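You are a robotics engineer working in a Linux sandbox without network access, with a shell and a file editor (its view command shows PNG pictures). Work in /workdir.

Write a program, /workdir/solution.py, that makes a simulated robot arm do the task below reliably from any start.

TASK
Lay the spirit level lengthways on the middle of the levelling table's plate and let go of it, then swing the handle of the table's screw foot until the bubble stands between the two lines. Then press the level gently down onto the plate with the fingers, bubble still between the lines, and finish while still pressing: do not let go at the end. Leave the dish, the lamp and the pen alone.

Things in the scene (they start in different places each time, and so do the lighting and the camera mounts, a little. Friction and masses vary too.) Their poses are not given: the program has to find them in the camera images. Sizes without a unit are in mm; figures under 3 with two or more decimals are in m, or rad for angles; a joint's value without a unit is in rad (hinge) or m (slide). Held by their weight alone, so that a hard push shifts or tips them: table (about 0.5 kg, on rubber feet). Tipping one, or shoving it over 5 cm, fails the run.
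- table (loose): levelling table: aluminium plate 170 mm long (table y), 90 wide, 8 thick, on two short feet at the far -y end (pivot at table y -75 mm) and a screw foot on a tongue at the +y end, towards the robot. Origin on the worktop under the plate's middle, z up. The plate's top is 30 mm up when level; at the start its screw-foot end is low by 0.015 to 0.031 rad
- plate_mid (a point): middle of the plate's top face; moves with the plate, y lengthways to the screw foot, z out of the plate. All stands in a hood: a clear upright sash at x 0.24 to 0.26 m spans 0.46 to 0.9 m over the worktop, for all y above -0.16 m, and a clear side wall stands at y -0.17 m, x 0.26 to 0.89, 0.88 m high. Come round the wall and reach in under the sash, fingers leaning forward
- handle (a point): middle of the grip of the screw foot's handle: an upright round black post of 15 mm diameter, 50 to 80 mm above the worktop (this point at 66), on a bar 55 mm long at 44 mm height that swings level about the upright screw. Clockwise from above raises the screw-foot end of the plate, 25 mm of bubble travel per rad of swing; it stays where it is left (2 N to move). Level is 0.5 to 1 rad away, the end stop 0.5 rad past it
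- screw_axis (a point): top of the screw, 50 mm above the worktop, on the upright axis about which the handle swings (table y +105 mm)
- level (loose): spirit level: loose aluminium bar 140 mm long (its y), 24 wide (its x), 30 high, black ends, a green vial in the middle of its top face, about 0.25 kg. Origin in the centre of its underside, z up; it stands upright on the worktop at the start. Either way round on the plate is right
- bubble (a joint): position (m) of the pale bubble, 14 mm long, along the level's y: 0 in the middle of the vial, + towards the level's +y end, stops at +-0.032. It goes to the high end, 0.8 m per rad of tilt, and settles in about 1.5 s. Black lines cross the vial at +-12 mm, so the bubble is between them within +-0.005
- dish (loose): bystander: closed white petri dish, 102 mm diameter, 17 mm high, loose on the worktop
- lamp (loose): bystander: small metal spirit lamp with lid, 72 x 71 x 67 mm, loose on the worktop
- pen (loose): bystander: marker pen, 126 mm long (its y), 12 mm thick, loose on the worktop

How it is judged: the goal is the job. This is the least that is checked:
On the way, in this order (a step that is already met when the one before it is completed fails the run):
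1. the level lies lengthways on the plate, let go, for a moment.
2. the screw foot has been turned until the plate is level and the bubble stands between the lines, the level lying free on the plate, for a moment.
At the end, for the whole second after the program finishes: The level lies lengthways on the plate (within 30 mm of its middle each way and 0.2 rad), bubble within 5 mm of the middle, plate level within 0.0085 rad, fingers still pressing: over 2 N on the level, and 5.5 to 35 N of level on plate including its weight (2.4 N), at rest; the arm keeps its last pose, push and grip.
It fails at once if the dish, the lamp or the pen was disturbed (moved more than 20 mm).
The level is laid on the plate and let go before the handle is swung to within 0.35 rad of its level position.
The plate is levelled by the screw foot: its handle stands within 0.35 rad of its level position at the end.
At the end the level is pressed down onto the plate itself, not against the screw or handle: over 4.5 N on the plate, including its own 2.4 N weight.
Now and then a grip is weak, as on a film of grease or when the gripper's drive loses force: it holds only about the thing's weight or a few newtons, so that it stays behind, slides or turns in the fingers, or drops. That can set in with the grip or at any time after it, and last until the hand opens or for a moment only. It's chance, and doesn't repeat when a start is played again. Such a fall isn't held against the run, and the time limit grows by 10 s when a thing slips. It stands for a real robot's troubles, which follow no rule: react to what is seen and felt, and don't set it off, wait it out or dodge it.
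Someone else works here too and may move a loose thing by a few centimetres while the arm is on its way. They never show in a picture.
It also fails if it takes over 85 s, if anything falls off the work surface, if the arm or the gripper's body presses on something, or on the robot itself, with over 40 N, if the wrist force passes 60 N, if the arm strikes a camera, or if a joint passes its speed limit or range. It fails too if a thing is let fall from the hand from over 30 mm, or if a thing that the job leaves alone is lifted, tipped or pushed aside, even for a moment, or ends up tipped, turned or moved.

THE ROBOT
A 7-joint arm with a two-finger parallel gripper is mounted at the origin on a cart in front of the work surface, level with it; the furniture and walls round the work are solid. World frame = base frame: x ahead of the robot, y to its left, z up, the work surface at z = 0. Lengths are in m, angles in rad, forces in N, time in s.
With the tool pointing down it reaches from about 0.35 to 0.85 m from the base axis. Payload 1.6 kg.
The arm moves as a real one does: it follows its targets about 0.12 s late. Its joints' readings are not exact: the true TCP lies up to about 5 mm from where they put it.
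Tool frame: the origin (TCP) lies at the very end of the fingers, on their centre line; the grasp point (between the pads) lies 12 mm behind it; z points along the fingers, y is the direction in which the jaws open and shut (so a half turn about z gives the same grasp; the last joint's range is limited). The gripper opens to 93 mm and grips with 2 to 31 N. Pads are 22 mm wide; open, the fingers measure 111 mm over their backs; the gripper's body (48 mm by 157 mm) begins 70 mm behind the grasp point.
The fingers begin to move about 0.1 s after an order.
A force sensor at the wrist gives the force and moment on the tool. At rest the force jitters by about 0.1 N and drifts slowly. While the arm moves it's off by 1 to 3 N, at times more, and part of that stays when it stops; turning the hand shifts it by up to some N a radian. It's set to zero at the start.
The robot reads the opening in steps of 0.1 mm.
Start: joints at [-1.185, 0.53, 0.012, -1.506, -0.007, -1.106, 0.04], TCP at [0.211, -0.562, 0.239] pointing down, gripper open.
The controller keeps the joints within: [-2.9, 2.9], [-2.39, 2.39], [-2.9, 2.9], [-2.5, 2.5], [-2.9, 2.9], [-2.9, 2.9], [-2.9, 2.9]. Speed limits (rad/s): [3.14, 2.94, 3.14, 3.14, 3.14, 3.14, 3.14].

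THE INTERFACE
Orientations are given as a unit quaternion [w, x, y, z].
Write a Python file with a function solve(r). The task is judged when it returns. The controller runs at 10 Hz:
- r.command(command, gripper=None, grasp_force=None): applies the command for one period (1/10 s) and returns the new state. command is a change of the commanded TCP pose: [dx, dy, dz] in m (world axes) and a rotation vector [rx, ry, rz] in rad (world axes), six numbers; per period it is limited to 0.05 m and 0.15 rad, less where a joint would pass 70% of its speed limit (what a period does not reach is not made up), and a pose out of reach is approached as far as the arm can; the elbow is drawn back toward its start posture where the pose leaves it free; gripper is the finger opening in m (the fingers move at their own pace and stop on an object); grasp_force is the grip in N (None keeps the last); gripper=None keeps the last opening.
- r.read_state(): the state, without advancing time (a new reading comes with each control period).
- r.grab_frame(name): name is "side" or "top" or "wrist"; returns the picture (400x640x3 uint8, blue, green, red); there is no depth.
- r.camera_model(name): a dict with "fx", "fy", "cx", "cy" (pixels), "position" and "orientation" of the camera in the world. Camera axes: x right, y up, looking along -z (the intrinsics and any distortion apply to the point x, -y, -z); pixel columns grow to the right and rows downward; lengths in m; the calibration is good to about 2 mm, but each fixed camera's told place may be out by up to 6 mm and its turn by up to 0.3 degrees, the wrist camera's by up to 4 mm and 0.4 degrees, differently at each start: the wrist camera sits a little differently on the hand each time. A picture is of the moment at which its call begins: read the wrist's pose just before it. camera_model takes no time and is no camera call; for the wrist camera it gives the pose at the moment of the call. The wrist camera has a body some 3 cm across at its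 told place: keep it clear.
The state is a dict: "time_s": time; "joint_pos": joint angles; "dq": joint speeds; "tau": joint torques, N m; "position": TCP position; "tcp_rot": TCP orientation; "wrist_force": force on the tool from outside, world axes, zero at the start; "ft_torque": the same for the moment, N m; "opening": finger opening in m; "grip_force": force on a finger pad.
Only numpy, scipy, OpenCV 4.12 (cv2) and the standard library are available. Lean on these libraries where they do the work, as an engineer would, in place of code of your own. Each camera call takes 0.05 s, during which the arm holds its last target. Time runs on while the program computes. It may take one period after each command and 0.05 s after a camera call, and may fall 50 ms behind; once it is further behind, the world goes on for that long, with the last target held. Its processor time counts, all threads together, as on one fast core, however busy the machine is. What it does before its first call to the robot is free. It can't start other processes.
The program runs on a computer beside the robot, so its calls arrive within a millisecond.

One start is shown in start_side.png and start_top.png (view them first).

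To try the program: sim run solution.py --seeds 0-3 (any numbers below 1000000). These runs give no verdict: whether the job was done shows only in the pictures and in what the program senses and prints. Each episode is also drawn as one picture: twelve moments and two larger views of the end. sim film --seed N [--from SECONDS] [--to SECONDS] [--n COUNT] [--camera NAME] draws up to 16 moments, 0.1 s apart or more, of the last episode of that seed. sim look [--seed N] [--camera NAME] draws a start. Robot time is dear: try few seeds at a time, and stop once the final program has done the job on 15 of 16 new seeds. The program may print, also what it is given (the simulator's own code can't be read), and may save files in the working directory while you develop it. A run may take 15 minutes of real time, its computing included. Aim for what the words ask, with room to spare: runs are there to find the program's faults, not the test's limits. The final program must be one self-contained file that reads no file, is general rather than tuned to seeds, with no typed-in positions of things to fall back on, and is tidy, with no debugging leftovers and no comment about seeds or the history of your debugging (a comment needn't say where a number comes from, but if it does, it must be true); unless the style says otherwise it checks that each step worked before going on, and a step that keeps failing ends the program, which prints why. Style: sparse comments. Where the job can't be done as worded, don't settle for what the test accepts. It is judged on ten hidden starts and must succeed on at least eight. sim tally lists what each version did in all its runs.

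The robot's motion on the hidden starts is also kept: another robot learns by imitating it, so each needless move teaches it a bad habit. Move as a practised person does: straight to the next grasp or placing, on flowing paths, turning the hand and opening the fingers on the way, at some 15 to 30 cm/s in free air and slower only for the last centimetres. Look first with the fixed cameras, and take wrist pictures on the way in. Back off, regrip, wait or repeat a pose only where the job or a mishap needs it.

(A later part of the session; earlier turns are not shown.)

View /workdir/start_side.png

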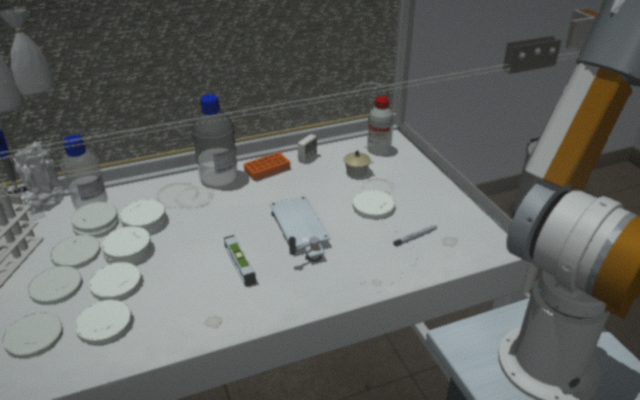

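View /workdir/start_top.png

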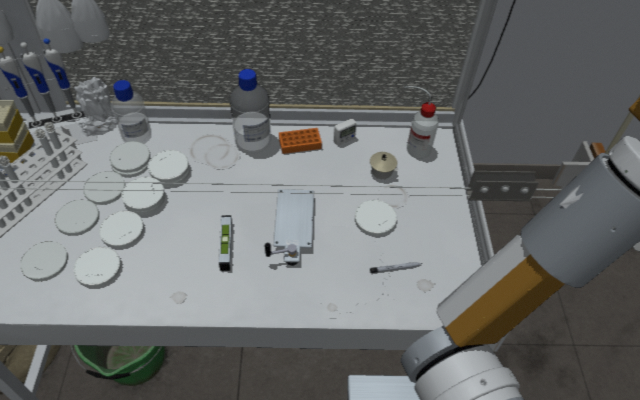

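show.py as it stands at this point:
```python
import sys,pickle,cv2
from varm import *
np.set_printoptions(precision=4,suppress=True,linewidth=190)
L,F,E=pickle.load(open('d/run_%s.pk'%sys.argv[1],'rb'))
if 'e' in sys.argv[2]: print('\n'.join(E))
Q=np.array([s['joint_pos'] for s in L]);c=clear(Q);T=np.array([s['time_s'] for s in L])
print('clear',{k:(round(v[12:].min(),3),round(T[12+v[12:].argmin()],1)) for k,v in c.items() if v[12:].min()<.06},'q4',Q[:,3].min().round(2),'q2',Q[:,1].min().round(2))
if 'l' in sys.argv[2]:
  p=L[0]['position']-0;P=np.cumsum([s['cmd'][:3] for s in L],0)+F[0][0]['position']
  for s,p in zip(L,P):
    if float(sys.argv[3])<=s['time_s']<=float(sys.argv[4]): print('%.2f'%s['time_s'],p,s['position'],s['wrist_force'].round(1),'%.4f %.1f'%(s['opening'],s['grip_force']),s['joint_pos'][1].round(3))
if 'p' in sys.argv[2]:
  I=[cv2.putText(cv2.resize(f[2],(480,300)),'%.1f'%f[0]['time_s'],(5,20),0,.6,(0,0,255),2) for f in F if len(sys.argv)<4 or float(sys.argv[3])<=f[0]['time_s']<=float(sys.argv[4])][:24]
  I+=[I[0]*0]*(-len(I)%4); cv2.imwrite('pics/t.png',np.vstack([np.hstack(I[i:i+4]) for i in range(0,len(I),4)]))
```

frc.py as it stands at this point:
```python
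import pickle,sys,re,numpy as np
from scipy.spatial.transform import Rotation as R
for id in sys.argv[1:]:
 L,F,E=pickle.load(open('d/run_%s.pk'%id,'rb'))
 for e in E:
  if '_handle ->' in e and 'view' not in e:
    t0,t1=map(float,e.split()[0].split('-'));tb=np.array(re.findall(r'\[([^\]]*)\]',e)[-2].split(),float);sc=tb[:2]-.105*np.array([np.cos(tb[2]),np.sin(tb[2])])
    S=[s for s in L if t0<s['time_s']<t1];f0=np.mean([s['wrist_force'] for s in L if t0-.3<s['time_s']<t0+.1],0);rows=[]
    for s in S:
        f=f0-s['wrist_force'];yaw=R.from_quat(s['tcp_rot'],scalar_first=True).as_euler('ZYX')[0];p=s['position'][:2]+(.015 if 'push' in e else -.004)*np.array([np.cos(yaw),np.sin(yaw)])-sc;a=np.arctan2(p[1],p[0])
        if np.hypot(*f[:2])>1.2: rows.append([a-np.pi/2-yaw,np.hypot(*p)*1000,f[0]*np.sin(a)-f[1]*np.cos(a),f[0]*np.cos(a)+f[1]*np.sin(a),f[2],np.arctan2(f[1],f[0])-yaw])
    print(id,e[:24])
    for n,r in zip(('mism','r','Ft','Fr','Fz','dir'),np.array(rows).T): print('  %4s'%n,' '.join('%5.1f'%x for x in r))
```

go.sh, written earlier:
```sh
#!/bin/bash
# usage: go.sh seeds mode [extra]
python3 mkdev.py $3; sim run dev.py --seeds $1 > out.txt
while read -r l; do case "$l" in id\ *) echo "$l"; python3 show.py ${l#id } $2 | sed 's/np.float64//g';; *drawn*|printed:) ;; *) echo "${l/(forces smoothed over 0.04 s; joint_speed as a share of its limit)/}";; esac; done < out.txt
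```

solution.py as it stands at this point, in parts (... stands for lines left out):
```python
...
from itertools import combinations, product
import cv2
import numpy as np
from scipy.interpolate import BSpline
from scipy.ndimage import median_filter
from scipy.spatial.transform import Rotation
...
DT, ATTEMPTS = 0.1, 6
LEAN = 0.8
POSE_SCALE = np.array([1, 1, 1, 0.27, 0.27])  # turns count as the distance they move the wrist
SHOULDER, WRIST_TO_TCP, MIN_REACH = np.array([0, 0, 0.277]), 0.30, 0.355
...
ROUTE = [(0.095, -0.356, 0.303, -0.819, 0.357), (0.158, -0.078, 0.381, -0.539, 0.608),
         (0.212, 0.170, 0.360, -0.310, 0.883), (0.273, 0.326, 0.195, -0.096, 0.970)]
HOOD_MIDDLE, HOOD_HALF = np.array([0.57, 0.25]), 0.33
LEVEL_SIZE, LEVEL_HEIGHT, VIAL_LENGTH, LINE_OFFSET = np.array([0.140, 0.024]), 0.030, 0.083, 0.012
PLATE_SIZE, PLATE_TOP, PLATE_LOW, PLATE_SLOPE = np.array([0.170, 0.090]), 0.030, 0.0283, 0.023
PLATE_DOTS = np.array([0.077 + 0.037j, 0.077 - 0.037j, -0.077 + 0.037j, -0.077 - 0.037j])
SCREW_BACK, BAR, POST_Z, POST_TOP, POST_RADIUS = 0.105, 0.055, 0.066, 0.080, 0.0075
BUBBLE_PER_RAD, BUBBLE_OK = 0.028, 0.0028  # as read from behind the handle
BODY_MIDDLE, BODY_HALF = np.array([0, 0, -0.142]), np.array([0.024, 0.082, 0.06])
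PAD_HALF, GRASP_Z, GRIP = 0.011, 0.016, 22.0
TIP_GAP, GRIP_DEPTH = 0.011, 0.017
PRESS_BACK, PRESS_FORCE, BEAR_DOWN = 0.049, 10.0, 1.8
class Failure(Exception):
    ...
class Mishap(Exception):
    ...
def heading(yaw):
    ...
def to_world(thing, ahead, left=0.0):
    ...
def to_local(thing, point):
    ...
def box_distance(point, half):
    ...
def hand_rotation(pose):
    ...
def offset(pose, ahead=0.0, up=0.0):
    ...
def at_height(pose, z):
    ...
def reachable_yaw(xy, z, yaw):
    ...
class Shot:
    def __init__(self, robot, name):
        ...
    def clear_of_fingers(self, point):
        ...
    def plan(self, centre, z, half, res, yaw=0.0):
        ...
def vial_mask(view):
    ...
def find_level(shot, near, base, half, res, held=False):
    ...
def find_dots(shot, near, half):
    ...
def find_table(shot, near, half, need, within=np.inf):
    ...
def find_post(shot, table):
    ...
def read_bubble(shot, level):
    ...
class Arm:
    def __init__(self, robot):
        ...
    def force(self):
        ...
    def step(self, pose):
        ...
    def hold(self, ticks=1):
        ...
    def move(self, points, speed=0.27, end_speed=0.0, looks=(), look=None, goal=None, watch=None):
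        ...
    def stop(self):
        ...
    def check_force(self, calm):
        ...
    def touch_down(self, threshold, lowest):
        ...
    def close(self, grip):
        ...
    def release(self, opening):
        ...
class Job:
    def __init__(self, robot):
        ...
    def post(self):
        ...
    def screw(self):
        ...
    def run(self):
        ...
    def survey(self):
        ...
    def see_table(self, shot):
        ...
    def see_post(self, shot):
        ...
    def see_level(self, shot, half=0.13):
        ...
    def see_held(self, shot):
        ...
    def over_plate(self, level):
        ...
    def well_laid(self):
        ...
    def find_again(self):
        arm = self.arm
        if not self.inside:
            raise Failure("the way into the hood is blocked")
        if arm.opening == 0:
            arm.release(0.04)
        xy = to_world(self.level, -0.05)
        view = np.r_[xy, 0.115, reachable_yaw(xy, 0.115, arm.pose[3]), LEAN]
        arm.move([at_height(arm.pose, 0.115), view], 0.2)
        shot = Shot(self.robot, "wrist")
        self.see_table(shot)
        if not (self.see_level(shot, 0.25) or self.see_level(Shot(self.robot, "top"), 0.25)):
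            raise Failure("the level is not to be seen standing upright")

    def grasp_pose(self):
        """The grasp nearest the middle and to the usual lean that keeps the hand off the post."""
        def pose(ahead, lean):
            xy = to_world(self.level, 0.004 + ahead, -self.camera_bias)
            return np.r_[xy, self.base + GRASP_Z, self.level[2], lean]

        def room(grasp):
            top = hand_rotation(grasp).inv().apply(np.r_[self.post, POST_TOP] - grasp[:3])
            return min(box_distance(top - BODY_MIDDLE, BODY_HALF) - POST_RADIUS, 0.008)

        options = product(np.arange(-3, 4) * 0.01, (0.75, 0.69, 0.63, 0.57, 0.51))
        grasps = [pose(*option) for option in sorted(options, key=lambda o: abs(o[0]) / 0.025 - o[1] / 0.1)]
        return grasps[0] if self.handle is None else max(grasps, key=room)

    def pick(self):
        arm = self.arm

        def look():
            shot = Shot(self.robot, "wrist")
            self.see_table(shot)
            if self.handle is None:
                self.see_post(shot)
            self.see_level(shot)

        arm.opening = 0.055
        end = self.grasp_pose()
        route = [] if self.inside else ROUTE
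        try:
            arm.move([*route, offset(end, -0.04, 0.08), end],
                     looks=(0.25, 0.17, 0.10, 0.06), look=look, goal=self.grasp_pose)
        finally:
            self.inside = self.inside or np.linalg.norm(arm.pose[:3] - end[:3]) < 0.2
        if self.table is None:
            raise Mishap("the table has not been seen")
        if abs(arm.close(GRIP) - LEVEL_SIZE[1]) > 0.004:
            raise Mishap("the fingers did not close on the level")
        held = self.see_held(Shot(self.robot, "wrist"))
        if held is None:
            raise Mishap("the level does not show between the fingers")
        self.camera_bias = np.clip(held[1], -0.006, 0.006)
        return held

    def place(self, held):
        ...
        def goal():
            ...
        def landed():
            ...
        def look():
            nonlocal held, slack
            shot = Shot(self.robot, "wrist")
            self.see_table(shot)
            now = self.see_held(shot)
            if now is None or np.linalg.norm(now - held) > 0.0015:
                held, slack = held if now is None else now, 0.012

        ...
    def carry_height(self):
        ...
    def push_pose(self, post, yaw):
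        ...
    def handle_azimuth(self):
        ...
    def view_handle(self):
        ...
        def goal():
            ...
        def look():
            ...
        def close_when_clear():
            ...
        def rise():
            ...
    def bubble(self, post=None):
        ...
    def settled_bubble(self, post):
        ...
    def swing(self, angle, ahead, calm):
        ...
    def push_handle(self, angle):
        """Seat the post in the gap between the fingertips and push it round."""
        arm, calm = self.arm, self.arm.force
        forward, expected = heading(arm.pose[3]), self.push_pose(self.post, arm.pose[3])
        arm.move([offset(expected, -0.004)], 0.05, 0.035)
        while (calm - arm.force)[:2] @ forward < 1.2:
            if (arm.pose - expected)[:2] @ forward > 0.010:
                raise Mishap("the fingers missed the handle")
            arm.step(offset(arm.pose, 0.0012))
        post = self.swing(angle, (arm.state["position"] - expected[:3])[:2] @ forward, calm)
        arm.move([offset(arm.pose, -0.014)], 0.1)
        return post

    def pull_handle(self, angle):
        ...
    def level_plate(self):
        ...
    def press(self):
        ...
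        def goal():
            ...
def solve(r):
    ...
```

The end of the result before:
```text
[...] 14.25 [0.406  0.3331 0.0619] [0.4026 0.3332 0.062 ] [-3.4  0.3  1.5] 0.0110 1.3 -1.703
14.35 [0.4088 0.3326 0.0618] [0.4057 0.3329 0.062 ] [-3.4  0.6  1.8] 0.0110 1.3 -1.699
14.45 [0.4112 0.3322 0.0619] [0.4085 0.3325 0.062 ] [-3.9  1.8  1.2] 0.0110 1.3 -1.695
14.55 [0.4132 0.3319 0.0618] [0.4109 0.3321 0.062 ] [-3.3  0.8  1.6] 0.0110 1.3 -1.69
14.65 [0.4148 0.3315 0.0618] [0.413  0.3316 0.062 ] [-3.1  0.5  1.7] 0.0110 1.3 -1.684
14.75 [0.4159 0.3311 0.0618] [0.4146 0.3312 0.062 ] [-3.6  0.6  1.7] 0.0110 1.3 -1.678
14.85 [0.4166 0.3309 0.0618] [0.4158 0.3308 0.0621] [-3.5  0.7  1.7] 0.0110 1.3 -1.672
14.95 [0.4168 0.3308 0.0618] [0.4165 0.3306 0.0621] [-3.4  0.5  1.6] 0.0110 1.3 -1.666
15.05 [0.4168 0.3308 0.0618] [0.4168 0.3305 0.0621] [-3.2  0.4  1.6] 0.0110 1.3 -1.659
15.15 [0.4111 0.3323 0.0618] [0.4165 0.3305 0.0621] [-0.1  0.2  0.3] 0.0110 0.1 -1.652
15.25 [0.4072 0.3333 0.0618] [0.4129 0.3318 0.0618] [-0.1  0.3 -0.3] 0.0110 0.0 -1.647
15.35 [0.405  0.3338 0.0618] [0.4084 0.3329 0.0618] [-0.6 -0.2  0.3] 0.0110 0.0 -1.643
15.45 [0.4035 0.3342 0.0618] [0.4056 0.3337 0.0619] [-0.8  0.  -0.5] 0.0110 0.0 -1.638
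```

```bash
cd /workdir; sed -i 's/@ forward > 0.010/@ forward > 0.012/' solution.py; cat > inj.py <<'E'

_cmd=Proxy.command
PLAN={27355851:(0,4),27378228:(3,6),27246231:(12,15),29625509:(8,11)}
def command(s,c,g=None,f=None):
    if not hasattr(s,'n') and g==0 and c[2]>0.002: s.n=0
    if hasattr(s,'n'):
        a,b=PLAN[s.id]
        if a<=s.n<b: g=0.026
        s.n+=1
    return _cmd(s,c,g,f)
Proxy.command=command
E
./go.sh 0,1,7,11 e inj.py | grep -v -e ' close ' -e survey -e touch_down -e bubble\ -
```

```text
seed 0: ran (24.1 s)
peaks : {'wrist_N': 8.74, 'joint_speed': 0.26}
id 27355851
6.9-6.9 see_held -> [-0.0045 -0.0008] [0.5235 0.4437 0.19  ] [ 0.5117  0.2513 -0.2793] [-0.1408  0.0428]
0.1-6.9 pick -> [-0.0045 -0.0008] [0.5235 0.4437 0.19  ] [ 0.5117  0.2513 -0.2793] [-0.1408  0.0428]
7.5-7.5 see_held -> [-0.0174  0.0107] [0.5235 0.4437 0.19  ] [ 0.5117  0.2513 -0.2793] [-0.1408  0.0428]
7.5-8.9 find_again ->  [0.5248 0.4356 0.209 ] [ 0.5117  0.2513 -0.2793] [-0.1408  0.0428]
10.9-10.9 see_held -> [-0.0042 -0.0008] [0.5245 0.4345 0.2015] [ 0.5117  0.2513 -0.2793] [-0.1408  0.0428]
8.9-10.9 pick -> [-0.0042 -0.0008] [0.5245 0.4345 0.2015] [ 0.5117  0.2513 -0.2793] [-0.1408  0.0428]
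11.4-11.4 see_held -> [-0.0042 -0.0008] [0.5245 0.4345 0.2015] [ 0.5117  0.2513 -0.2793] [-0.1408  0.0428]
11.8-11.8 see_held -> [-0.0045 -0.0008] [0.5245 0.4345 0.2015] [ 0.5117  0.2513 -0.2793] [-0.1408  0.0428]
12.2-12.2 see_held -> [-0.0041 -0.0008] [0.5245 0.4345 0.2015] [ 0.5117  0.2513 -0.2793] [-0.1408  0.0428]
10.9-13.6 place ->  [ 0.5117  0.2513 -0.2793] [ 0.5117  0.2513 -0.2793] [-0.1408  0.0428]
13.6-15.7 view_handle ->  [ 0.5142  0.2497 -0.2783] [ 0.5137  0.2515 -0.2679] [-0.1412  0.0437]
15.8-19.4 push_handle -> [0.4353 0.3303] [ 0.5141  0.2496 -0.2783] [ 0.5135  0.2515 -0.2712] [-0.141   0.0432]
20.2-22.8 press ->  [ 0.5162  0.2498 -0.2738] [ 0.515   0.2525 -0.2629] [-0.0974  0.0546]
clear {'wrist': ((0.057), (1.6)), 's_hand': ((0.056), (3.0)), 'body': ((0.046), (1.4)), 's_body': ((0.046), (3.4)), 'cam': ((0.044), (4.0)), 's_fing': ((0.047), (3.0))} q4 -2.45 q2 -2.0
attempt 1: the level slipped out of the fingers
pressing with 8.4 N, bubble +1.9 mm from the middle
seed 1: ran (23.45 s)
peaks : {'wrist_N': 8.81, 'joint_speed': 0.47}
id 27378228
6.8-6.8 see_held -> [-0.0044  0.0031] [0.4843 0.4563 0.1908] [0.5025 0.289  0.0204] [-0.1281  0.05  ]
0.1-6.8 pick -> [-0.0044  0.0031] [0.4843 0.4563 0.1908] [0.5025 0.289  0.0204] [-0.1281  0.05  ]
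7.0-7.0 see_held -> [-0.0044  0.0031] [0.4843 0.4563 0.1908] [0.5025 0.289  0.0204] [-0.1281  0.05  ]
7.5-7.5 see_held -> [-0.0252  0.0176] [0.4843 0.4563 0.1908] [0.5025 0.289  0.0204] [-0.1281  0.05  ]
7.7-9.1 find_again ->  [0.487  0.4351 0.1419] [0.5036 0.2888 0.0194] [-0.1281  0.05  ]
11.1-11.1 see_held -> [-0.0042  0.0031] [0.4868 0.435  0.1419] [0.5034 0.2887 0.0194] [-0.1281  0.05  ]
9.1-11.1 pick -> [-0.0042  0.0031] [0.4868 0.435  0.1419] [0.5034 0.2887 0.0194] [-0.1281  0.05  ]
11.2-11.2 see_held -> [-0.0043  0.0031] [0.4868 0.435  0.1419] [0.5034 0.2887 0.0194] [-0.1281  0.05  ]
11.7-11.7 see_held -> [-0.0041  0.003 ] [0.4868 0.435  0.1419] [0.5034 0.2887 0.0194] [-0.1281  0.05  ]
12.0-12.0 see_held -> [-0.0041  0.0031] [0.4868 0.435  0.1419] [0.5034 0.2887 0.0194] [-0.1281  0.05  ]
11.1-13.4 place ->  [0.5034 0.2887 0.0194] [0.5034 0.2887 0.0194] [-0.1281  0.05  ]
13.4-15.4 view_handle ->  [0.5068 0.2883 0.0139] [0.5049 0.2897 0.0279] [-0.1297  0.0509]
15.5-18.7 push_handle -> [0.4094 0.3432] [0.5071 0.2882 0.0147] [0.5049 0.2897 0.0253] [-0.1298  0.0506]
19.4-22.1 press ->  [0.5069 0.2881 0.0182] [0.5067 0.2902 0.0319] [-0.0948  0.0543]
clear {'wrist': ((0.046), (14.2)), 's_hand': ((0.056), (3.0)), 'body': ((0.046), (1.4)), 's_body': ((0.046), (3.4)), 'cam': ((0.046), (4.0)), 's_fing': ((0.047), (3.0))} q4 -2.46 q2 -2.02
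attempt 1: the level slipped out of the fingers
pressing with 7.8 N, bubble +0.7 mm from the middle
seed 7: ran (18.7 s)
peaks : {'wrist_N': 14.26, 'joint_speed': 0.26}
id 27246231
6.8-6.8 see_held -> [-0.0045  0.0016] [0.5217 0.4214 0.2744] [ 0.5142  0.2836 -0.2115] [-0.1301  0.0501]
0.1-6.8 pick -> [-0.0045  0.0016] [0.5217 0.4214 0.2744] [ 0.5142  0.2836 -0.2115] [-0.1301  0.0501]
7.2-7.2 see_held -> [-0.0045  0.0016] [0.5217 0.4214 0.2744] [ 0.5142  0.2836 -0.2115] [-0.1301  0.0501]
7.5-7.5 see_held -> [-0.0044  0.0015] [0.5217 0.4214 0.2744] [ 0.5142  0.2836 -0.2115] [-0.1301  0.0501]
8.0-8.0 see_held -> [-0.0044  0.0015] [0.5217 0.4214 0.2744] [ 0.5142  0.2836 -0.2115] [-0.1301  0.0501]
6.8-8.9 place ->  [ 0.5142  0.2836 -0.2115] [ 0.5142  0.2836 -0.2115] [-0.1301  0.0501]
8.9-11.0 view_handle ->  [ 0.518   0.2814 -0.2117] [ 0.5165  0.2852 -0.2021] [-0.1303  0.0515]
11.1-14.1 push_handle -> [0.4349 0.3573] [ 0.5182  0.2813 -0.2111] [ 0.5165  0.2855 -0.2026] [-0.1301  0.0512]
14.8-17.4 press ->  [ 0.5193  0.2825 -0.1974] [ 0.517   0.2855 -0.1964] [-0.0948  0.0546]
clear {'fore': ((0.055), (16.0)), 'wrist': ((0.057), (1.6)), 's_hand': ((0.056), (3.0)), 'body': ((0.046), (1.4)), 's_body': ((0.046), (3.4)), 'cam': ((0.044), (4.0)), 's_fing': ((0.047), (3.0))} q4 -2.42 q2 -2.0
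pressing with 9.1 N, bubble +0.5 mm from the middle
seed 11: ran (24.1 s)
peaks : {'wrist_N': 13.02, 'joint_speed': 0.4}
id 29625509
6.8-6.8 see_held -> [-0.0056 -0.0009] [0.5256 0.421  0.3246] [ 0.4722  0.2632 -0.2685] [-0.125   0.0507]
0.1-6.8 pick -> [-0.0056 -0.0009] [0.5256 0.421  0.3246] [ 0.4722  0.2632 -0.2685] [-0.125   0.0507]
7.3-7.3 see_held -> [-0.0056 -0.001 ] [0.5256 0.421  0.3246] [ 0.4722  0.2632 -0.2685] [-0.125   0.0507]
7.7-7.7 see_held -> [-0.0056 -0.0009] [0.5256 0.421  0.3246] [ 0.4722  0.2632 -0.2685] [-0.125   0.0507]
8.2-8.2 see_held -> [-0.0226  0.0299] [0.5256 0.421  0.3246] [ 0.4722  0.2632 -0.2685] [-0.125   0.0507]
8.2-9.6 find_again ->  [ 0.4982  0.3418 -0.4408] [ 0.4719  0.263  -0.2616] [-0.125   0.0507]
11.7-11.7 see_held -> [-0.0051 -0.0009] [ 0.4983  0.3442 -0.4434] [ 0.472   0.266  -0.2785] [-0.125   0.0507]
9.6-11.7 pick -> [-0.0051 -0.0009] [ 0.4983  0.3442 -0.4434] [ 0.472   0.266  -0.2785] [-0.125   0.0507]
11.8-11.8 see_held -> [-0.0051 -0.0009] [ 0.4983  0.3442 -0.4434] [ 0.472   0.266  -0.2785] [-0.125   0.0507]
12.0-12.0 see_held -> [-0.0051 -0.0008] [ 0.4983  0.3442 -0.4434] [ 0.472   0.266  -0.2785] [-0.125   0.0507]
12.4-12.4 see_held -> [-0.005  -0.0009] [ 0.4983  0.3442 -0.4434] [ 0.472   0.266  -0.2785] [-0.125   0.0507]
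11.7-13.8 place ->  [ 0.472   0.266  -0.2785] [ 0.472   0.266  -0.2785] [-0.125   0.0507]
13.8-15.9 view_handle ->  [ 0.4723  0.2662 -0.282 ] [ 0.4712  0.2662 -0.2672] [-0.124   0.0513]
15.9-18.9 push_handle -> [0.3948 0.343 ] [ 0.4732  0.2658 -0.2823] [ 0.472   0.266  -0.2658] [-0.1239  0.0515]
19.7-22.8 press ->  [ 0.4754  0.2659 -0.2805] [ 0.472   0.2662 -0.2654] [-0.0941  0.0531]
clear {'fore': ((0.044), (13.2)), 'wrist': ((0.057), (1.6)), 's_hand': ((0.056), (3.0)), 'body': ((0.046), (1.4)), 's_body': ((0.046), (3.4)), 'cam': ((0.044), (4.0)), 's_fing': ((0.047), (3.0))} q4 -2.42 q2 -2.0
attempt 1: the level slipped out of the fingers
pressing with 12.0 N, bubble +1.3 mm from the middle
4 run
```

```bash
cd /workdir; python3 show.py 29625509 lp 7.6 16 | cut -c1-100 | head -62; python3 show.py 27355851 l 6.8 9 | cut -c1-100; python3 frc.py 27355851 29625509
```

View /workdir/pics/t.png

```text
clear {'fore': (np.float64(0.044), np.float64(13.2)), 'wrist': (np.float64(0.057), np.float64(1.6)),
7.65 [0.5024 0.3387 0.0752] [0.5081 0.3556 0.0728] [ 0.2  0.7 -1.8] 0.0239 22.0 -1.682
7.80 [0.4976 0.3239 0.0757] [0.502  0.3385 0.0754] [ 0.2  0.7 -1.3] 0.0239 22.0 -1.669
7.90 [0.4934 0.3107 0.075 ] [0.4988 0.3259 0.0765] [-1.6 -0.9  0.2] 0.0257 0.0 -1.664
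8.00 [0.4896 0.2989 0.0733] [0.4944 0.3128 0.0758] [-0.4  0.8  1.2] 0.0259 0.0 -1.66
8.10 [0.4863 0.2887 0.0708] [0.4905 0.301  0.0742] [-0.7  0.1  0.2] 0.0260 0.0 -1.659
8.25 [0.4877 0.2733 0.0724] [0.4867 0.2886 0.0715] [-0.9  0.7 -0.2] 0.0029 0.0 -1.658
8.35 [0.4877 0.2733 0.0724] [0.4872 0.2778 0.0726] [-0.5 -1.1 -0.5] 0.0004 0.0 -1.655
8.45 [0.4877 0.2733 0.0724] [0.4877 0.2728 0.0732] [-0.6 -0.4  0.1] 0.0190 0.0 -1.651
8.55 [0.4874 0.2735 0.0784] [0.4878 0.2727 0.0736] [-0.1  0.  -0.1] 0.0370 0.0 -1.646
8.65 [0.485  0.2747 0.09  ] [0.4869 0.2717 0.0779] [ 0.1 -0.2  0. ] 0.0396 0.0 -1.635
8.75 [0.4776 0.2783 0.1021] [0.4848 0.2731 0.0888] [-0.4 -0.2 -0.1] 0.0400 0.0 -1.615
8.85 [0.4682 0.2829 0.109 ] [0.4791 0.2779 0.1007] [ 0.  -0.6  1.6] 0.0400 0.0 -1.594
8.95 [0.4593 0.2873 0.1124] [0.4703 0.2828 0.1086] [-0.8 -0.7  0.9] 0.0400 0.0 -1.581
9.05 [0.4518 0.2909 0.114 ] [0.4609 0.2871 0.1121] [-1.1 -0.2  0.9] 0.0400 0.0 -1.579
9.15 [0.4461 0.2938 0.1147] [0.453  0.2908 0.1137] [-0.  -0.8  0.2] 0.0400 0.0 -1.58
9.25 [0.442  0.2958 0.1149] [0.4471 0.2936 0.1149] [-0.7 -0.7 -0. ] 0.0400 0.0 -1.582
9.35 [0.4396 0.297  0.115 ] [0.443  0.2955 0.1154] [-0.2  0.5 -0.1] 0.0400 0.0 -1.583
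9.45 [0.4383 0.2976 0.115 ] [0.4403 0.2965 0.1152] [-0.2  0.4  0.4] 0.0400 0.0 -1.583
9.55 [0.4376 0.2979 0.115 ] [0.4389 0.2969 0.1151] [-0.3  0.2 -0.1] 0.0400 0.0 -1.582
9.70 [0.4393 0.3016 0.1138] [0.4378 0.2968 0.1151] [-0.4 -0.7  0.2] 0.0400 0.0 -1.58
9.85 [0.4432 0.3086 0.1108] [0.4395 0.3011 0.1138] [-0.8 -0.9  1.1] 0.0540 0.0 -1.581
9.95 [0.4493 0.3187 0.1051] [0.4424 0.3073 0.1115] [-1.5 -0.6  1.6] 0.0549 0.0 -1.587
10.05 [0.4575 0.3294 0.0955] [0.448  0.3177 0.1058] [-0.4 -1.1  0.9] 0.0550 0.0 -1.6
10.15 [0.4658 0.337  0.0842] [0.456  0.3287 0.0971] [0.8 1.2 0.8] 0.0550 0.0 -1.618
10.30 [0.4737 0.3427 0.072 ] [0.4662 0.338  0.0837] [ 0.  -0.9  0.3] 0.0550 0.0 -1.642
10.40 [0.4808 0.3458 0.0599] [0.4726 0.342  0.0745] [ 0.1 -0.4  0.9] 0.0550 0.0 -1.653
10.55 [0.4865 0.3471 0.0489] [0.4808 0.3462 0.0595] [ 0.4  0.4 -0.1] 0.0550 0.0 -1.666
10.65 [0.4913 0.3468 0.0393] [0.4857 0.3467 0.0511] [-0.8  0.6  0.8] 0.0550 0.0 -1.67
10.75 [0.4952 0.346  0.0314] [0.4903 0.3466 0.0411] [-0.4 -0.   0.1] 0.0550 0.0 -1.673
10.85 [0.498  0.3451 0.0253] [0.4944 0.3456 0.0327] [-0.7 -0.4 -0.3] 0.0550 0.0 -1.673
10.95 [0.5001 0.3444 0.021 ] [0.4976 0.3444 0.0264] [ 0.3 -0.2  0.1] 0.0550 0.0 -1.672
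11.05 [0.5013 0.3438 0.0183] [0.4997 0.3436 0.0219] [-0.3 -0.3  0.7] 0.0550 0.0 -1.667
11.15 [0.5019 0.3436 0.017 ] [0.501  0.3434 0.0191] [-0.5  0.6 -0.2] 0.0550 0.0 -1.66
11.25 [0.5023 0.3434 0.016 ] [0.5017 0.3433 0.0176] [-0.3 -0.3  0.1] 0.0550 0.0 -1.651
11.35 [0.5023 0.3434 0.016 ] [0.5022 0.3432 0.0167] [0.  0.3 0.4] 0.0550 0.0 -1.643
11.45 [0.5023 0.3434 0.016 ] [0.5023 0.3432 0.0164] [-0.1 -0.1  0.2] 0.0365 0.0 -1.634
11.55 [0.5023 0.3434 0.016 ] [0.5024 0.3434 0.0164] [-0.4 -0.4  0.5] 0.0239 21.9 -1.625
11.65 [0.5023 0.3434 0.016 ] [0.5025 0.3436 0.0164] [-0.2 -0.6  1.1] 0.0239 21.9 -1.616
11.80 [0.5023 0.3432 0.022 ] [0.5021 0.3438 0.0166] [ 0.2  0.  -2.3] 0.0239 21.9 -1.605
11.95 [0.5018 0.3416 0.0338] [0.5018 0.3429 0.0222] [-0.3  0.8 -2.7] 0.0239 21.9 -1.589
12.10 [0.4999 0.3358 0.0504] [0.5019 0.3403 0.0351] [-0.2  1.2 -2.1] 0.0239 21.9 -1.561
12.20 [0.4962 0.3243 0.065 ] [0.5011 0.3349 0.0485] [ 0.3  0.7 -3. ] 0.0239 21.9 -1.528
12.30 [0.4918 0.3109 0.073 ] [0.4986 0.3247 0.0638] [ 0.   0.1 -2. ] 0.0239 21.9 -1.477
12.40 [0.4876 0.2978 0.0757] [0.4942 0.312  0.073 ] [ 0.2 -0.1 -1.3] 0.0239 21.9 -1.418
12.55 [0.4839 0.2863 0.0743] [0.4872 0.2973 0.0766] [-1.4 -0.2 -1.1] 0.0239 21.9 -1.343
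12.65 [0.4809 0.2772 0.0701] [0.4859 0.2884 0.0758] [-0.7  0.8 -2.1] 0.0239 21.9 -1.295
12.75 [0.4789 0.2709 0.0642] [0.4823 0.2785 0.0712] [-0.4 -0.2 -2.4] 0.0239 21.9 -1.232
12.85 [0.4777 0.2674 0.0579] [0.4797 0.2717 0.0657] [-0.5  0.3 -2.4] 0.0239 21.9 -1.166
12.95 [0.4772 0.2659 0.0526] [0.4777 0.2681 0.0596] [-0.6 -0.5 -2.3] 0.0239 21.9 -1.108
13.05 [0.4771 0.2655 0.0489] [0.4764 0.2667 0.0544] [ 0.1 -0.3 -2.2] 0.0239 21.9 -1.074
13.15 [0.4771 0.2655 0.0473] [0.4764 0.2659 0.0508] [-0.4 -0.1 -1.9] 0.0239 21.9 -1.065
13.25 [0.4771 0.2655 0.0463] [0.4769 0.2654 0.049 ] [-1.1  0.2 -1.8] 0.0239 21.9 -1.068
13.35 [0.4771 0.2655 0.0453] [0.4775 0.2648 0.0479] [-0.3  0.1 -2.5] 0.0239 21.9 -1.073
13.45 [0.4771 0.2655 0.0443] [0.4777 0.2644 0.0469] [ 0.   0.7 -2.3] 0.0239 21.9 -1.078
13.55 [0.4771 0.2655 0.0433] [0.4777 0.2645 0.0459] [-0.5  0.  -1.9] 0.0239 21.9 -1.082
13.65 [0.4771 0.2655 0.0423] [0.4778 0.2645 0.0451] [-1.3  0.2  0.9] 0.0239 21.9 -1.086
13.75 [0.4771 0.2655 0.0423] [0.4785 0.2644 0.045 ] [-1.4  0.3  4.3] 0.0239 21.9 -1.089
13.85 [0.4771 0.2655 0.0423] [0.4784 0.2645 0.0446] [-0.3  0.2 -0.2] 0.0379 0.0 -1.092
13.95 [0.4759 0.2659 0.0481] [0.4776 0.2647 0.0445] [ 0.1  0.3 -0.5] 0.0415 0.0 -1.095
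14.05 [0.4726 0.2672 0.0595] [0.4756 0.2652 0.0486] [-1.1  0.5  0.4] 0.0419 0.0 -1.098
14.15 [0.4654 0.2708 0.0755] [0.4726 0.2664 0.0594] [-0.7 -0.3 -1.1] 0.0420 0.0 -1.099
clear {'wrist': (np.float64(0.057), np.float64(1.6)), 's_hand': (np.float64(0.056), np.float64(3.0))
6.85 [0.5275 0.4444 0.016 ] [0.5276 0.4444 0.0165] [-1.1 -0.8  0.5] 0.0239 22.0 -1.856
7.00 [0.5274 0.444  0.022 ] [0.5272 0.4445 0.0167] [-1.1  0.1 -3. ] 0.0239 22.0 -1.84
7.10 [0.5272 0.4404 0.0331] [0.5274 0.4433 0.0213] [-0.8  0.6 -0.9] 0.0257 0.2 -1.825
7.20 [0.5267 0.4304 0.0464] [0.5266 0.4402 0.0314] [-1.3  0.6 -1.2] 0.0259 0.2 -1.797
7.30 [0.5258 0.4146 0.0575] [0.526  0.4314 0.0449] [-0.9 -0.2 -1. ] 0.0260 0.0 -1.765
7.40 [0.5248 0.3973 0.065 ] [0.5253 0.4173 0.0569] [-1.2  0.3  0.9] 0.0260 0.0 -1.736
7.55 [0.5274 0.3736 0.0737] [0.5248 0.3969 0.0673] [-0.3  0.9 -0.9] 0.0029 0.0 -1.71
7.65 [0.5274 0.3736 0.0737] [0.5268 0.3798 0.0721] [-1.7 -1.9 -0.6] 0.0004 0.0 -1.697
7.75 [0.5274 0.3736 0.0737] [0.5278 0.3731 0.0739] [-1.  -0.5 -0.5] 0.0190 0.0 -1.685
7.85 [0.5271 0.3737 0.0797] [0.5278 0.3722 0.0743] [-0.4 -0.3 -0.9] 0.0370 0.0 -1.674
7.95 [0.5244 0.3749 0.0912] [0.5271 0.3718 0.0789] [-1.1 -0.2 -0.8] 0.0396 0.0 -1.658
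8.05 [0.5163 0.3782 0.1029] [0.5243 0.3739 0.0893] [-0.6  0.2 -1.8] 0.0400 0.0 -1.634
8.15 [0.5064 0.3822 0.1094] [0.5175 0.3781 0.1018] [-1.6 -1.2 -0.4] 0.0400 0.0 -1.61
8.25 [0.4972 0.386  0.1126] [0.5077 0.3825 0.1094] [-0.5 -1.1 -0.2] 0.0400 0.0 -1.596
8.35 [0.4896 0.3892 0.1141] [0.4982 0.3864 0.113 ] [-1.6 -1.4  0.2] 0.0400 0.0 -1.59
8.45 [0.4836 0.3916 0.1147] [0.4903 0.3893 0.114 ] [-1.6 -0.3 -0.2] 0.0400 0.0 -1.588
8.55 [0.4795 0.3933 0.1149] [0.4843 0.3914 0.1144] [-0.9 -0.5 -0.9] 0.0400 0.0 -1.584
8.65 [0.4769 0.3944 0.115 ] [0.4801 0.393  0.1148] [-0.9 -1.4 -1.1] 0.0400 0.0 -1.579
8.75 [0.4756 0.3949 0.115 ] [0.4775 0.3939 0.115 ] [-0.3 -0.1 -0.7] 0.0400 0.0 -1.573
8.85 [0.4748 0.3952 0.115 ] [0.4761 0.3944 0.1151] [-1.  -0.1 -1. ] 0.0400 0.0 -1.567
9.00 [0.4763 0.3983 0.1131] [0.4752 0.3951 0.1149] [-0.9 -1.2 -0.1] 0.0400 0.0 -1.558
27355851 15.8-19.4 push_handle ->
  mism   0.3   0.3   0.2   0.2   0.2   0.2   0.1   0.1   0.1   0.0  -0.0  -0.1  -0.1  -0.1  -0.2  -0.2  -0.2  -0.3  -0.3  -0.3  -0.3  -0.3
     r  54.3  54.4  54.6  54.8  55.1  55.4  55.7  55.9  56.2  56.5  56.8  57.1  57.4  57.7  57.8  57.9  58.0  58.1  58.2  58.3  58.3  58.3
    Ft   2.7   2.7   3.3   3.4   3.0   3.6   2.9   3.0   3.4   2.8   3.4   3.2   3.5   3.6   2.4   3.4   3.5   3.5   3.1   3.2   2.8   2.6
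    Fr  -0.6  -1.5  -1.8  -1.0   0.0   0.4  -0.3   0.1   0.5   0.0  -0.3   0.8   1.1   1.7   1.1   0.8   0.3  -0.3  -0.1  -0.6  -0.9  -0.8
    Fz  -0.4  -0.9   0.2  -0.5  -0.5  -0.9  -0.5  -0.8  -1.3  -0.8  -2.0  -1.5  -0.8  -0.7  -1.0  -1.2  -1.7  -0.6  -1.4  -1.1  -1.0  -1.2
   dir   0.1  -0.3  -0.3  -0.1   0.2   0.3   0.0   0.1   0.2   0.0  -0.1   0.2   0.2   0.3   0.3   0.0  -0.2  -0.3  -0.3  -0.5  -0.6  -0.6
29625509 15.9-18.9 push_handle ->
  mism   0.2   0.2   0.2   0.1   0.1   0.0  -0.0  -0.1  -0.1  -0.2  -0.2  -0.3  -0.3  -0.3  -0.3
     r  53.7  53.7  53.9  54.3  54.7  55.2  55.6  56.1  56.6  57.0  57.4  57.9  58.2  58.3  58.2
    Ft   2.5   2.7   2.9   2.9   2.2   2.8   2.8   3.5   3.5   3.1   3.2   2.7   2.5   3.1   2.0
    Fr  -0.6  -1.3  -1.0  -0.2  -0.7  -0.4   0.2   0.7   0.6   1.2   1.8   1.4   2.0   1.7   1.4
    Fz  -0.3  -0.1  -0.2  -0.6  -1.0  -0.9  -1.7  -1.0  -0.7  -0.3  -0.2  -0.8  -1.5  -0.8  -0.5
   dir  -0.0  -0.3  -0.2   0.1  -0.2  -0.1   0.0   0.1   0.0   0.2   0.3   0.2   0.4   0.2   0.3
```

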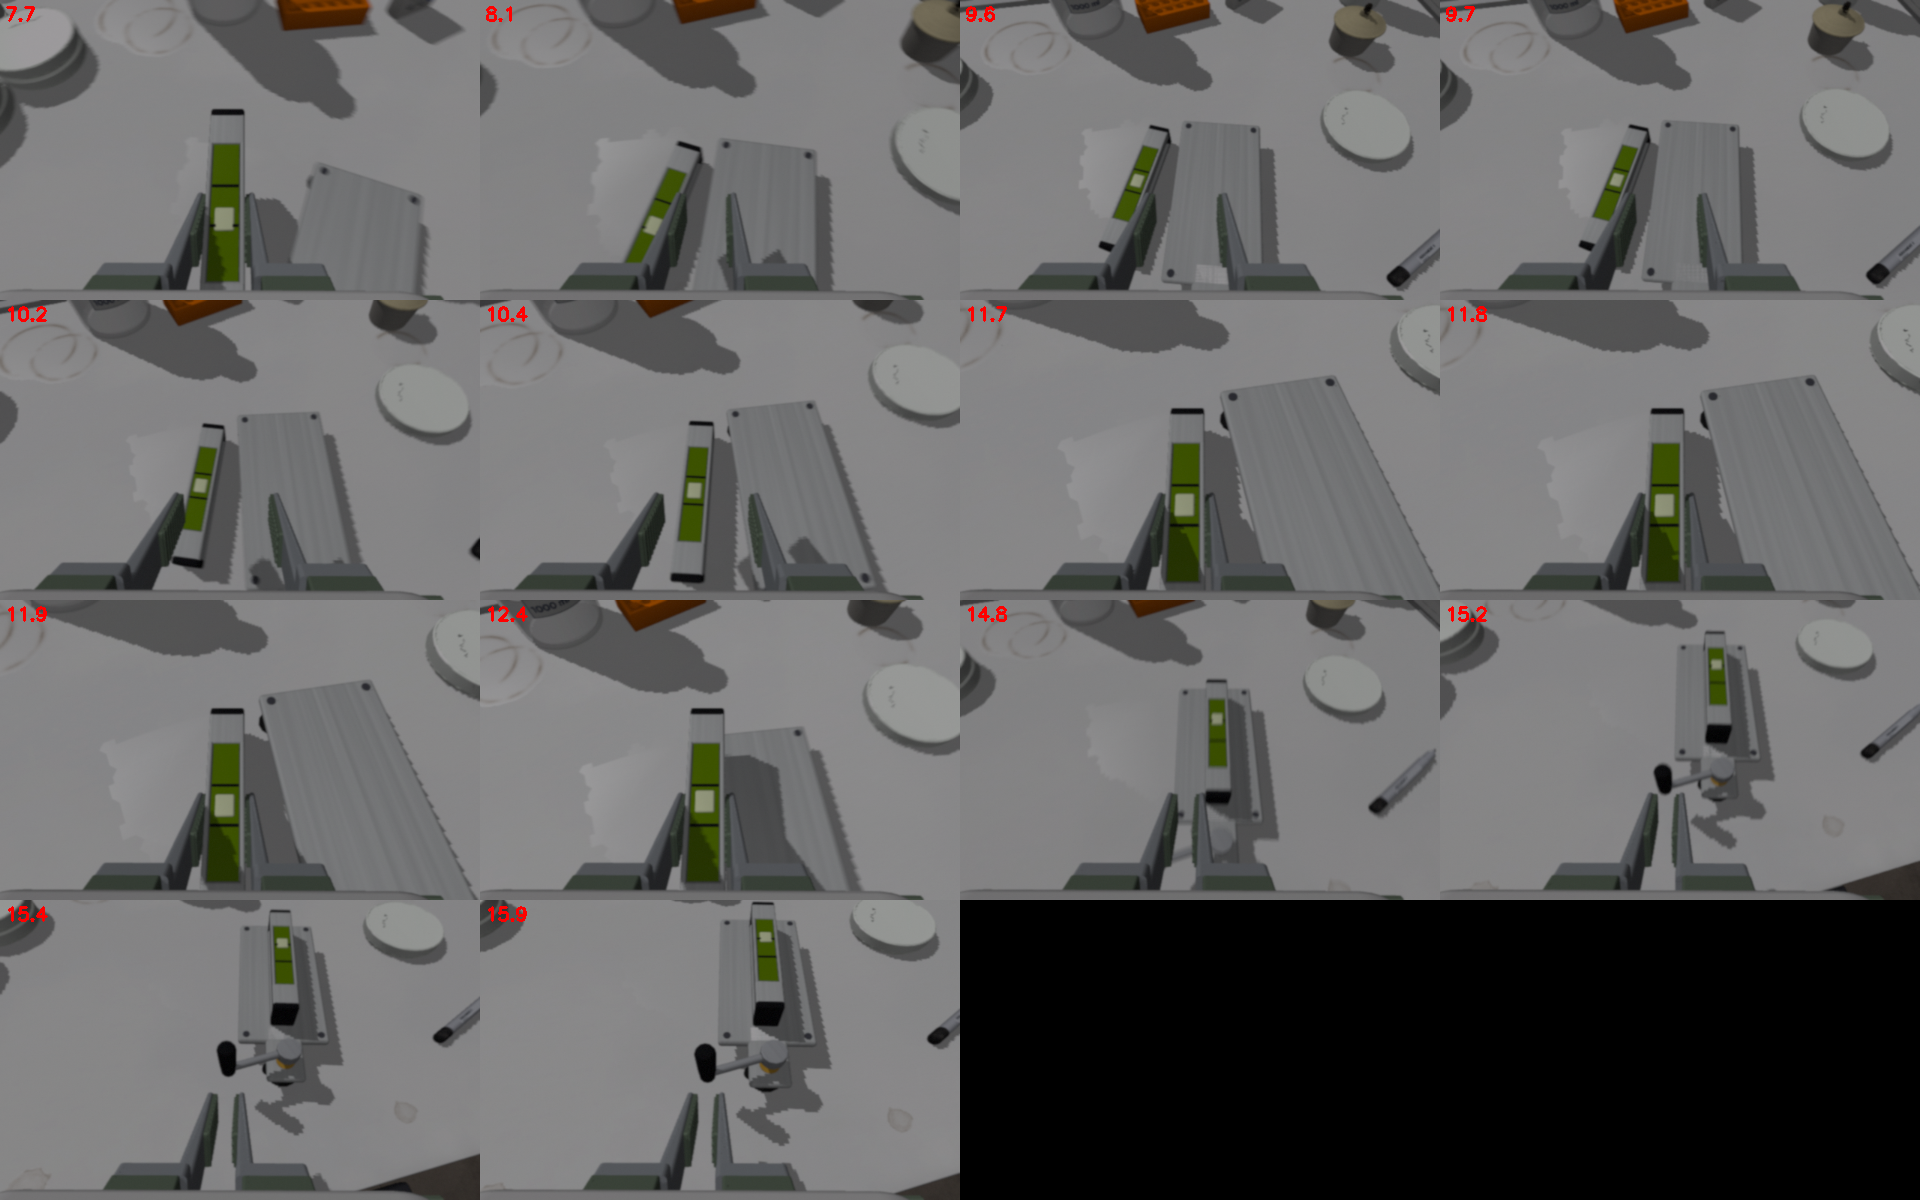

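```bash
cd /workdir; python3 - <<'E'
s=open('solution.py').read()
a=s.index('''        if arm.opening == 0:''');b=s.index("    def grasp_pose")
s=s[:a]+'''        if arm.opening == 0 and arm.state["opening"] > POST_RADIUS:
            arm.release(0.036)
        xy = to_world(self.level, -0.08)
        view = np.r_[xy, 0.115, reachable_yaw(xy, 0.115, arm.pose[3]), LEAN]
        arm.move([at_height(arm.pose, 0.115), view], 0.2)
        shot = Shot(self.robot, "wrist")
        self.see_table(shot)
        self.see_post(shot)
        if not (self.see_level(shot, 0.25) or any(self.see_level(Shot(self.robot, c), 0.25) for c in ("top", "side"))):
            raise Failure("the level is not to be seen standing upright")

'''+s[b:]
s=s.replace('''        arm.opening = 0.055
        end = self.grasp_pose()
''','''        end = self.grasp_pose()
        arm.opening = 0.055
        if self.table is not None and not self.base:
            to_plate = box_distance(to_local(self.table, end), PLATE_SIZE / 2)
            arm.opening = np.clip(2 * (to_plate - 0.014), 0.032, 0.055)
''').replace("0.10, 0.06), look","0.10, 0.05), look")
s=s.replace('''            if now is None or np.linalg.norm(now - held) > 0.0015:
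                held, slack = held if now is None else now, 0.012
''','''            if now is None or abs(now[1] - held[1]) > 0.004:
                slack = 0.012
            elif abs(now[0] - held[0]) > 0.0015:  # it has slid, and may hang lower
                held, slack = now, 0.012
''')
open('solution.py','w').write(s)
E
cat > tail.py <<'E'

_s2=_solve
def _solve(P):
    _s2(P); f=[P.command(np.zeros(6))['wrist_force'][2] for _ in range(10)]; print('after', np.round(f[::3],1))
E
./go.sh 20-27 e tail.py | grep -v -e ' close ' -e survey -e touch_down -e see_held -e 'place ' -e ' press ' -e 'pick ' -e view_h | cut -c1-170
```

```text
seed 20: ran (20.5 s)
peaks : {'wrist_N': 9.0, 'joint_speed': 0.4}; upsets: ['level was moved 26 mm at 4.3 s']
id 26714522
11.7-11.8 bubble -> 0.0193 [ 0.4915  0.2598 -0.1176] [ 0.487   0.2619 -0.1087] [-0.1313  0.0504]
11.8-14.8 push_handle -> [0.4002 0.3274] [ 0.4915  0.2598 -0.1176] [ 0.487   0.2619 -0.1087] [-0.1313  0.0504]
14.8-14.9 bubble -> 0.0002 [ 0.4933  0.2595 -0.112 ] [ 0.4875  0.2619 -0.1029] [-0.0925  0.0551]
15.2-15.2 bubble -> -0.0006 [ 0.4934  0.2595 -0.1129] [ 0.4879  0.2618 -0.1029] [-0.093   0.0552]
15.6-15.6 bubble -> -0.0006 [ 0.4934  0.2595 -0.1122] [ 0.4881  0.2617 -0.1046] [-0.0933  0.055 ]
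18.1-18.2 bubble -> -0.0001 [ 0.4913  0.2602 -0.1164] [ 0.4881  0.2617 -0.1046] [-0.0933  0.055 ]
clear {'wrist': ((0.057), (1.6)), 's_hand': ((0.056), (3.0)), 'body': ((0.046), (1.4)), 's_body': ((0.046), (3.4)), 'cam': ((0.047), (3.8)), 's_fing': ((0.047), (3.0))} q
pressing with 8.4 N, bubble -0.1 mm from the middle
after [8.2 7.8 7.6 7.3]
seed 21: ran (20.7 s)
peaks : {'wrist_N': 8.21, 'joint_speed': 0.26}
id 27459052
11.7-11.8 bubble -> 0.0225 [ 0.5336  0.2635 -0.2623] [ 0.5329  0.2667 -0.2403] [-0.141   0.0492]
11.8-15.1 push_handle -> [0.4545 0.3454] [ 0.5336  0.2635 -0.2623] [ 0.5329  0.2667 -0.2403] [-0.141   0.0492]
15.1-15.1 bubble -> -0.0023 [ 0.5349  0.263  -0.2564] [ 0.5314  0.2672 -0.2462] [-0.0907  0.0533]
15.4-15.4 bubble -> -0.0029 [ 0.5351  0.263  -0.2568] [ 0.5314  0.2675 -0.2483] [-0.0905  0.053 ]
15.8-15.8 bubble -> -0.0028 [ 0.5351  0.2631 -0.2564] [ 0.5314  0.2675 -0.2432] [-0.0903  0.0534]
18.4-18.4 bubble -> -0.0022 [ 0.5332  0.2654 -0.2643] [ 0.5314  0.2675 -0.2432] [-0.0903  0.0534]
clear {'fore': ((0.055), (17.2)), 'wrist': ((0.057), (1.6)), 's_hand': ((0.056), (3.0)), 'body': ((0.046), (1.4)), 's_body': ((0.046), (3.4)), 'cam': ((0.043), (4.0)), 's
pressing with 7.9 N, bubble -2.2 mm from the middle
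after [8.4 7.8 7.6 7.8]
seed 22: ran (20.6 s)
peaks : {'wrist_N': 9.78, 'joint_speed': 0.43}
id 27119927
11.6-11.7 bubble -> 0.0205 [ 0.497   0.2474 -0.082 ] [ 0.4949  0.2491 -0.0705] [-0.1343  0.0486]
11.7-14.9 push_handle -> [0.4047 0.3114] [ 0.497   0.2474 -0.082 ] [ 0.4949  0.2491 -0.0705] [-0.1343  0.0486]
14.9-15.0 bubble -> -0.001 [ 0.4987  0.2469 -0.0768] [ 0.4961  0.2484 -0.0662] [-0.0931  0.0535]
15.3-15.3 bubble -> -0.0018 [ 0.4988  0.247  -0.076 ] [ 0.4954  0.2489 -0.0624] [-0.0923  0.0534]
15.7-15.7 bubble -> -0.0015 [ 0.4988  0.247  -0.0768] [ 0.4962  0.2485 -0.0611] [-0.0929  0.054 ]
18.2-18.3 bubble -> -0.0008 [ 0.4969  0.2468 -0.0778] [ 0.4962  0.2485 -0.0611] [-0.0929  0.054 ]
clear {'wrist': ((0.056), (10.2)), 's_hand': ((0.056), (3.0)), 'body': ((0.046), (1.4)), 's_body': ((0.046), (3.4)), 'cam': ((0.044), (4.0)), 's_fing': ((0.047), (3.0))} 
pressing with 9.2 N, bubble -0.8 mm from the middle
after [9.5 9.1 9.2 8.9]
seed 23: ran (20.6 s)
peaks : {'wrist_N': 9.54, 'joint_speed': 0.26}; upsets: ['level was moved 27 mm at 4.4 s']
id 29028040
11.5-11.6 bubble -> 0.0222 [ 0.52    0.2652 -0.2546] [ 0.5197  0.2692 -0.2414] [-0.1389  0.0474]
11.6-14.9 push_handle -> [0.4409 0.3472] [ 0.52    0.2652 -0.2546] [ 0.5197  0.2692 -0.2414] [-0.1389  0.0474]
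14.9-15.0 bubble -> 0.0003 [ 0.5218  0.2656 -0.2494] [ 0.5202  0.2702 -0.2412] [-0.0953  0.0546]
15.3-15.3 bubble -> -0.0004 [ 0.5219  0.2657 -0.25  ] [ 0.5202  0.2702 -0.2389] [-0.0951  0.0548]
15.7-15.7 bubble -> -0.0003 [ 0.5219  0.2657 -0.249 ] [ 0.5202  0.2702 -0.2389] [-0.095   0.0549]
18.2-18.3 bubble -> 0.0003 [ 0.5207  0.2673 -0.254 ] [ 0.5202  0.2702 -0.2389] [-0.095   0.0549]
clear {'wrist': ((0.057), (1.6)), 's_hand': ((0.056), (3.0)), 'body': ((0.046), (1.4)), 's_body': ((0.046), (3.4)), 'cam': ((0.044), (4.0)), 's_fing': ((0.047), (3.0))} q
pressing with 9.1 N, bubble +0.3 mm from the middle
after [9.3 9.  8.9 9.1]
seed 24: ran (19.95 s)
peaks : {'wrist_N': 9.08, 'joint_speed': 0.4}; upsets: ['level was moved 35 mm at 4.5 s']
id 27506207
11.6-11.7 bubble -> 0.0218 [ 0.4989  0.2605 -0.1206] [ 0.4984  0.2621 -0.1131] [-0.1382  0.0483]
11.7-14.7 push_handle -> [0.4104 0.3288] [ 0.4989  0.2605 -0.1206] [ 0.4984  0.2621 -0.1131] [-0.1382  0.0483]
14.7-14.7 bubble -> -0.0006 [ 0.5015  0.2592 -0.1206] [ 0.4991  0.2611 -0.1122] [-0.0934  0.0543]
15.0-15.1 bubble -> -0.0012 [ 0.5015  0.2592 -0.1199] [ 0.4996  0.2611 -0.1131] [-0.0939  0.0541]
17.6-17.6 bubble -> -0.0008 [ 0.4986  0.2608 -0.1206] [ 0.4996  0.2611 -0.1131] [-0.0939  0.0541]
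clear {'wrist': ((0.057), (1.6)), 's_hand': ((0.056), (3.0)), 'body': ((0.046), (1.4)), 's_body': ((0.046), (3.4)), 'cam': ((0.045), (4.0)), 's_fing': ((0.047), (3.0))} q
pressing with 8.1 N, bubble -0.8 mm from the middle
after [8.4 8.2 8.3 8.2]
seed 25: ran (20.0 s)
peaks : {'wrist_N': 10.95, 'joint_speed': 0.35}
id 29175572
11.4-11.4 bubble -> 0.0142 [ 0.4811  0.2408 -0.1635] [ 0.4789  0.243  -0.156 ] [-0.1228  0.0534]
11.4-14.3 push_handle -> [0.3938 0.3113] [ 0.4811  0.2408 -0.1635] [ 0.4789  0.243  -0.156 ] [-0.1228  0.0534]
14.3-14.4 bubble -> 0.0001 [ 0.4817  0.24   -0.1594] [ 0.4787  0.2425 -0.1514] [-0.0932  0.0534]
14.7-14.8 bubble -> -0.0009 [ 0.4818  0.2401 -0.1591] [ 0.4789  0.2422 -0.1541] [-0.0936  0.0534]
15.1-15.1 bubble -> -0.0009 [ 0.4817  0.24   -0.1587] [ 0.4792  0.242  -0.1541] [-0.094   0.0536]
17.6-17.7 bubble -> -0.0003 [ 0.4798  0.2401 -0.1566] [ 0.4792  0.242  -0.1541] [-0.094   0.0536]
clear {'wrist': ((0.057), (1.6)), 's_hand': ((0.056), (3.0)), 'body': ((0.046), (1.4)), 's_body': ((0.046), (3.4)), 'cam': ((0.047), (3.8)), 's_fing': ((0.047), (3.0))} q
pressing with 10.5 N, bubble -0.3 mm from the middle
after [11.1 10.9 10.8 10.8]
seed 26: ran (21.5 s)
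peaks : {'wrist_N': 10.89, 'joint_speed': 0.4}
id 29466074
12.0-12.1 bubble -> 0.0241 [ 0.5031  0.2547 -0.0632] [ 0.501   0.2527 -0.0504] [-0.1409  0.0435]
12.1-15.8 push_handle -> [0.4084 0.3148] [ 0.5031  0.2547 -0.0632] [ 0.501   0.2527 -0.0504] [-0.1409  0.0435]
15.8-15.9 bubble -> 0.0004 [ 0.5051  0.2544 -0.0588] [ 0.5017  0.2527 -0.0473] [-0.0944  0.0538]
16.2-16.2 bubble -> -0.0004 [ 0.5054  0.2543 -0.0588] [ 0.502   0.2527 -0.0448] [-0.0941  0.054 ]
16.6-16.6 bubble -> -0.0001 [ 0.5054  0.2543 -0.0588] [ 0.502   0.2527 -0.0459] [-0.0943  0.0539]
19.1-19.2 bubble -> 0.0005 [ 0.504   0.254  -0.0579] [ 0.502   0.2527 -0.0459] [-0.0943  0.0539]
clear {'wrist': ((0.056), (10.6)), 's_hand': ((0.056), (3.0)), 'body': ((0.046), (1.4)), 's_body': ((0.046), (3.4)), 'cam': ((0.045), (4.0)), 's_fing': ((0.047), (3.0))} 
pressing with 10.4 N, bubble +0.5 mm from the middle
after [10.2  9.9  9.7  9.7]
seed 27: ran (24.2 s)
peaks : {'wrist_N': 9.27, 'joint_speed': 0.37}; upsets: ['level was moved 32 mm at 4.4 s']
id 28519831
7.2-8.8 find_again ->  [0.4902 0.4226 0.0907] [ 0.5218  0.2506 -0.1894] [-0.1432  0.0425]
15.3-15.4 bubble -> 0.0262 [ 0.525   0.2485 -0.1887] [ 0.5246  0.251  -0.19  ] [-0.1473  0.0399]
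15.4-18.9 push_handle -> [0.439 0.325] [ 0.525   0.2485 -0.1887] [ 0.5246  0.251  -0.19  ] [-0.1473  0.0399]
18.9-18.9 bubble -> -0.0009 [ 0.5268  0.248  -0.1847] [ 0.5234  0.2513 -0.1716] [-0.093   0.0537]
19.2-19.3 bubble -> -0.0014 [ 0.527   0.248  -0.1845] [ 0.5234  0.2513 -0.1706] [-0.093   0.0538]
21.9-21.9 bubble -> -0.0006 [ 0.5256  0.2488 -0.1816] [ 0.5234  0.2513 -0.1706] [-0.093   0.0538]
clear {'wrist': ((0.057), (14.1)), 's_hand': ((0.056), (3.0)), 'body': ((0.046), (1.4)), 's_body': ((0.046), (3.4)), 'cam': ((0.044), (4.0)), 's_fing': ((0.047), (3.0))} 
attempt 1: the level slipped out of the fingers
pressing with 8.6 N, bubble -0.6 mm from the middle
after [9.3 9.  8.7 8.5]
8 run
```

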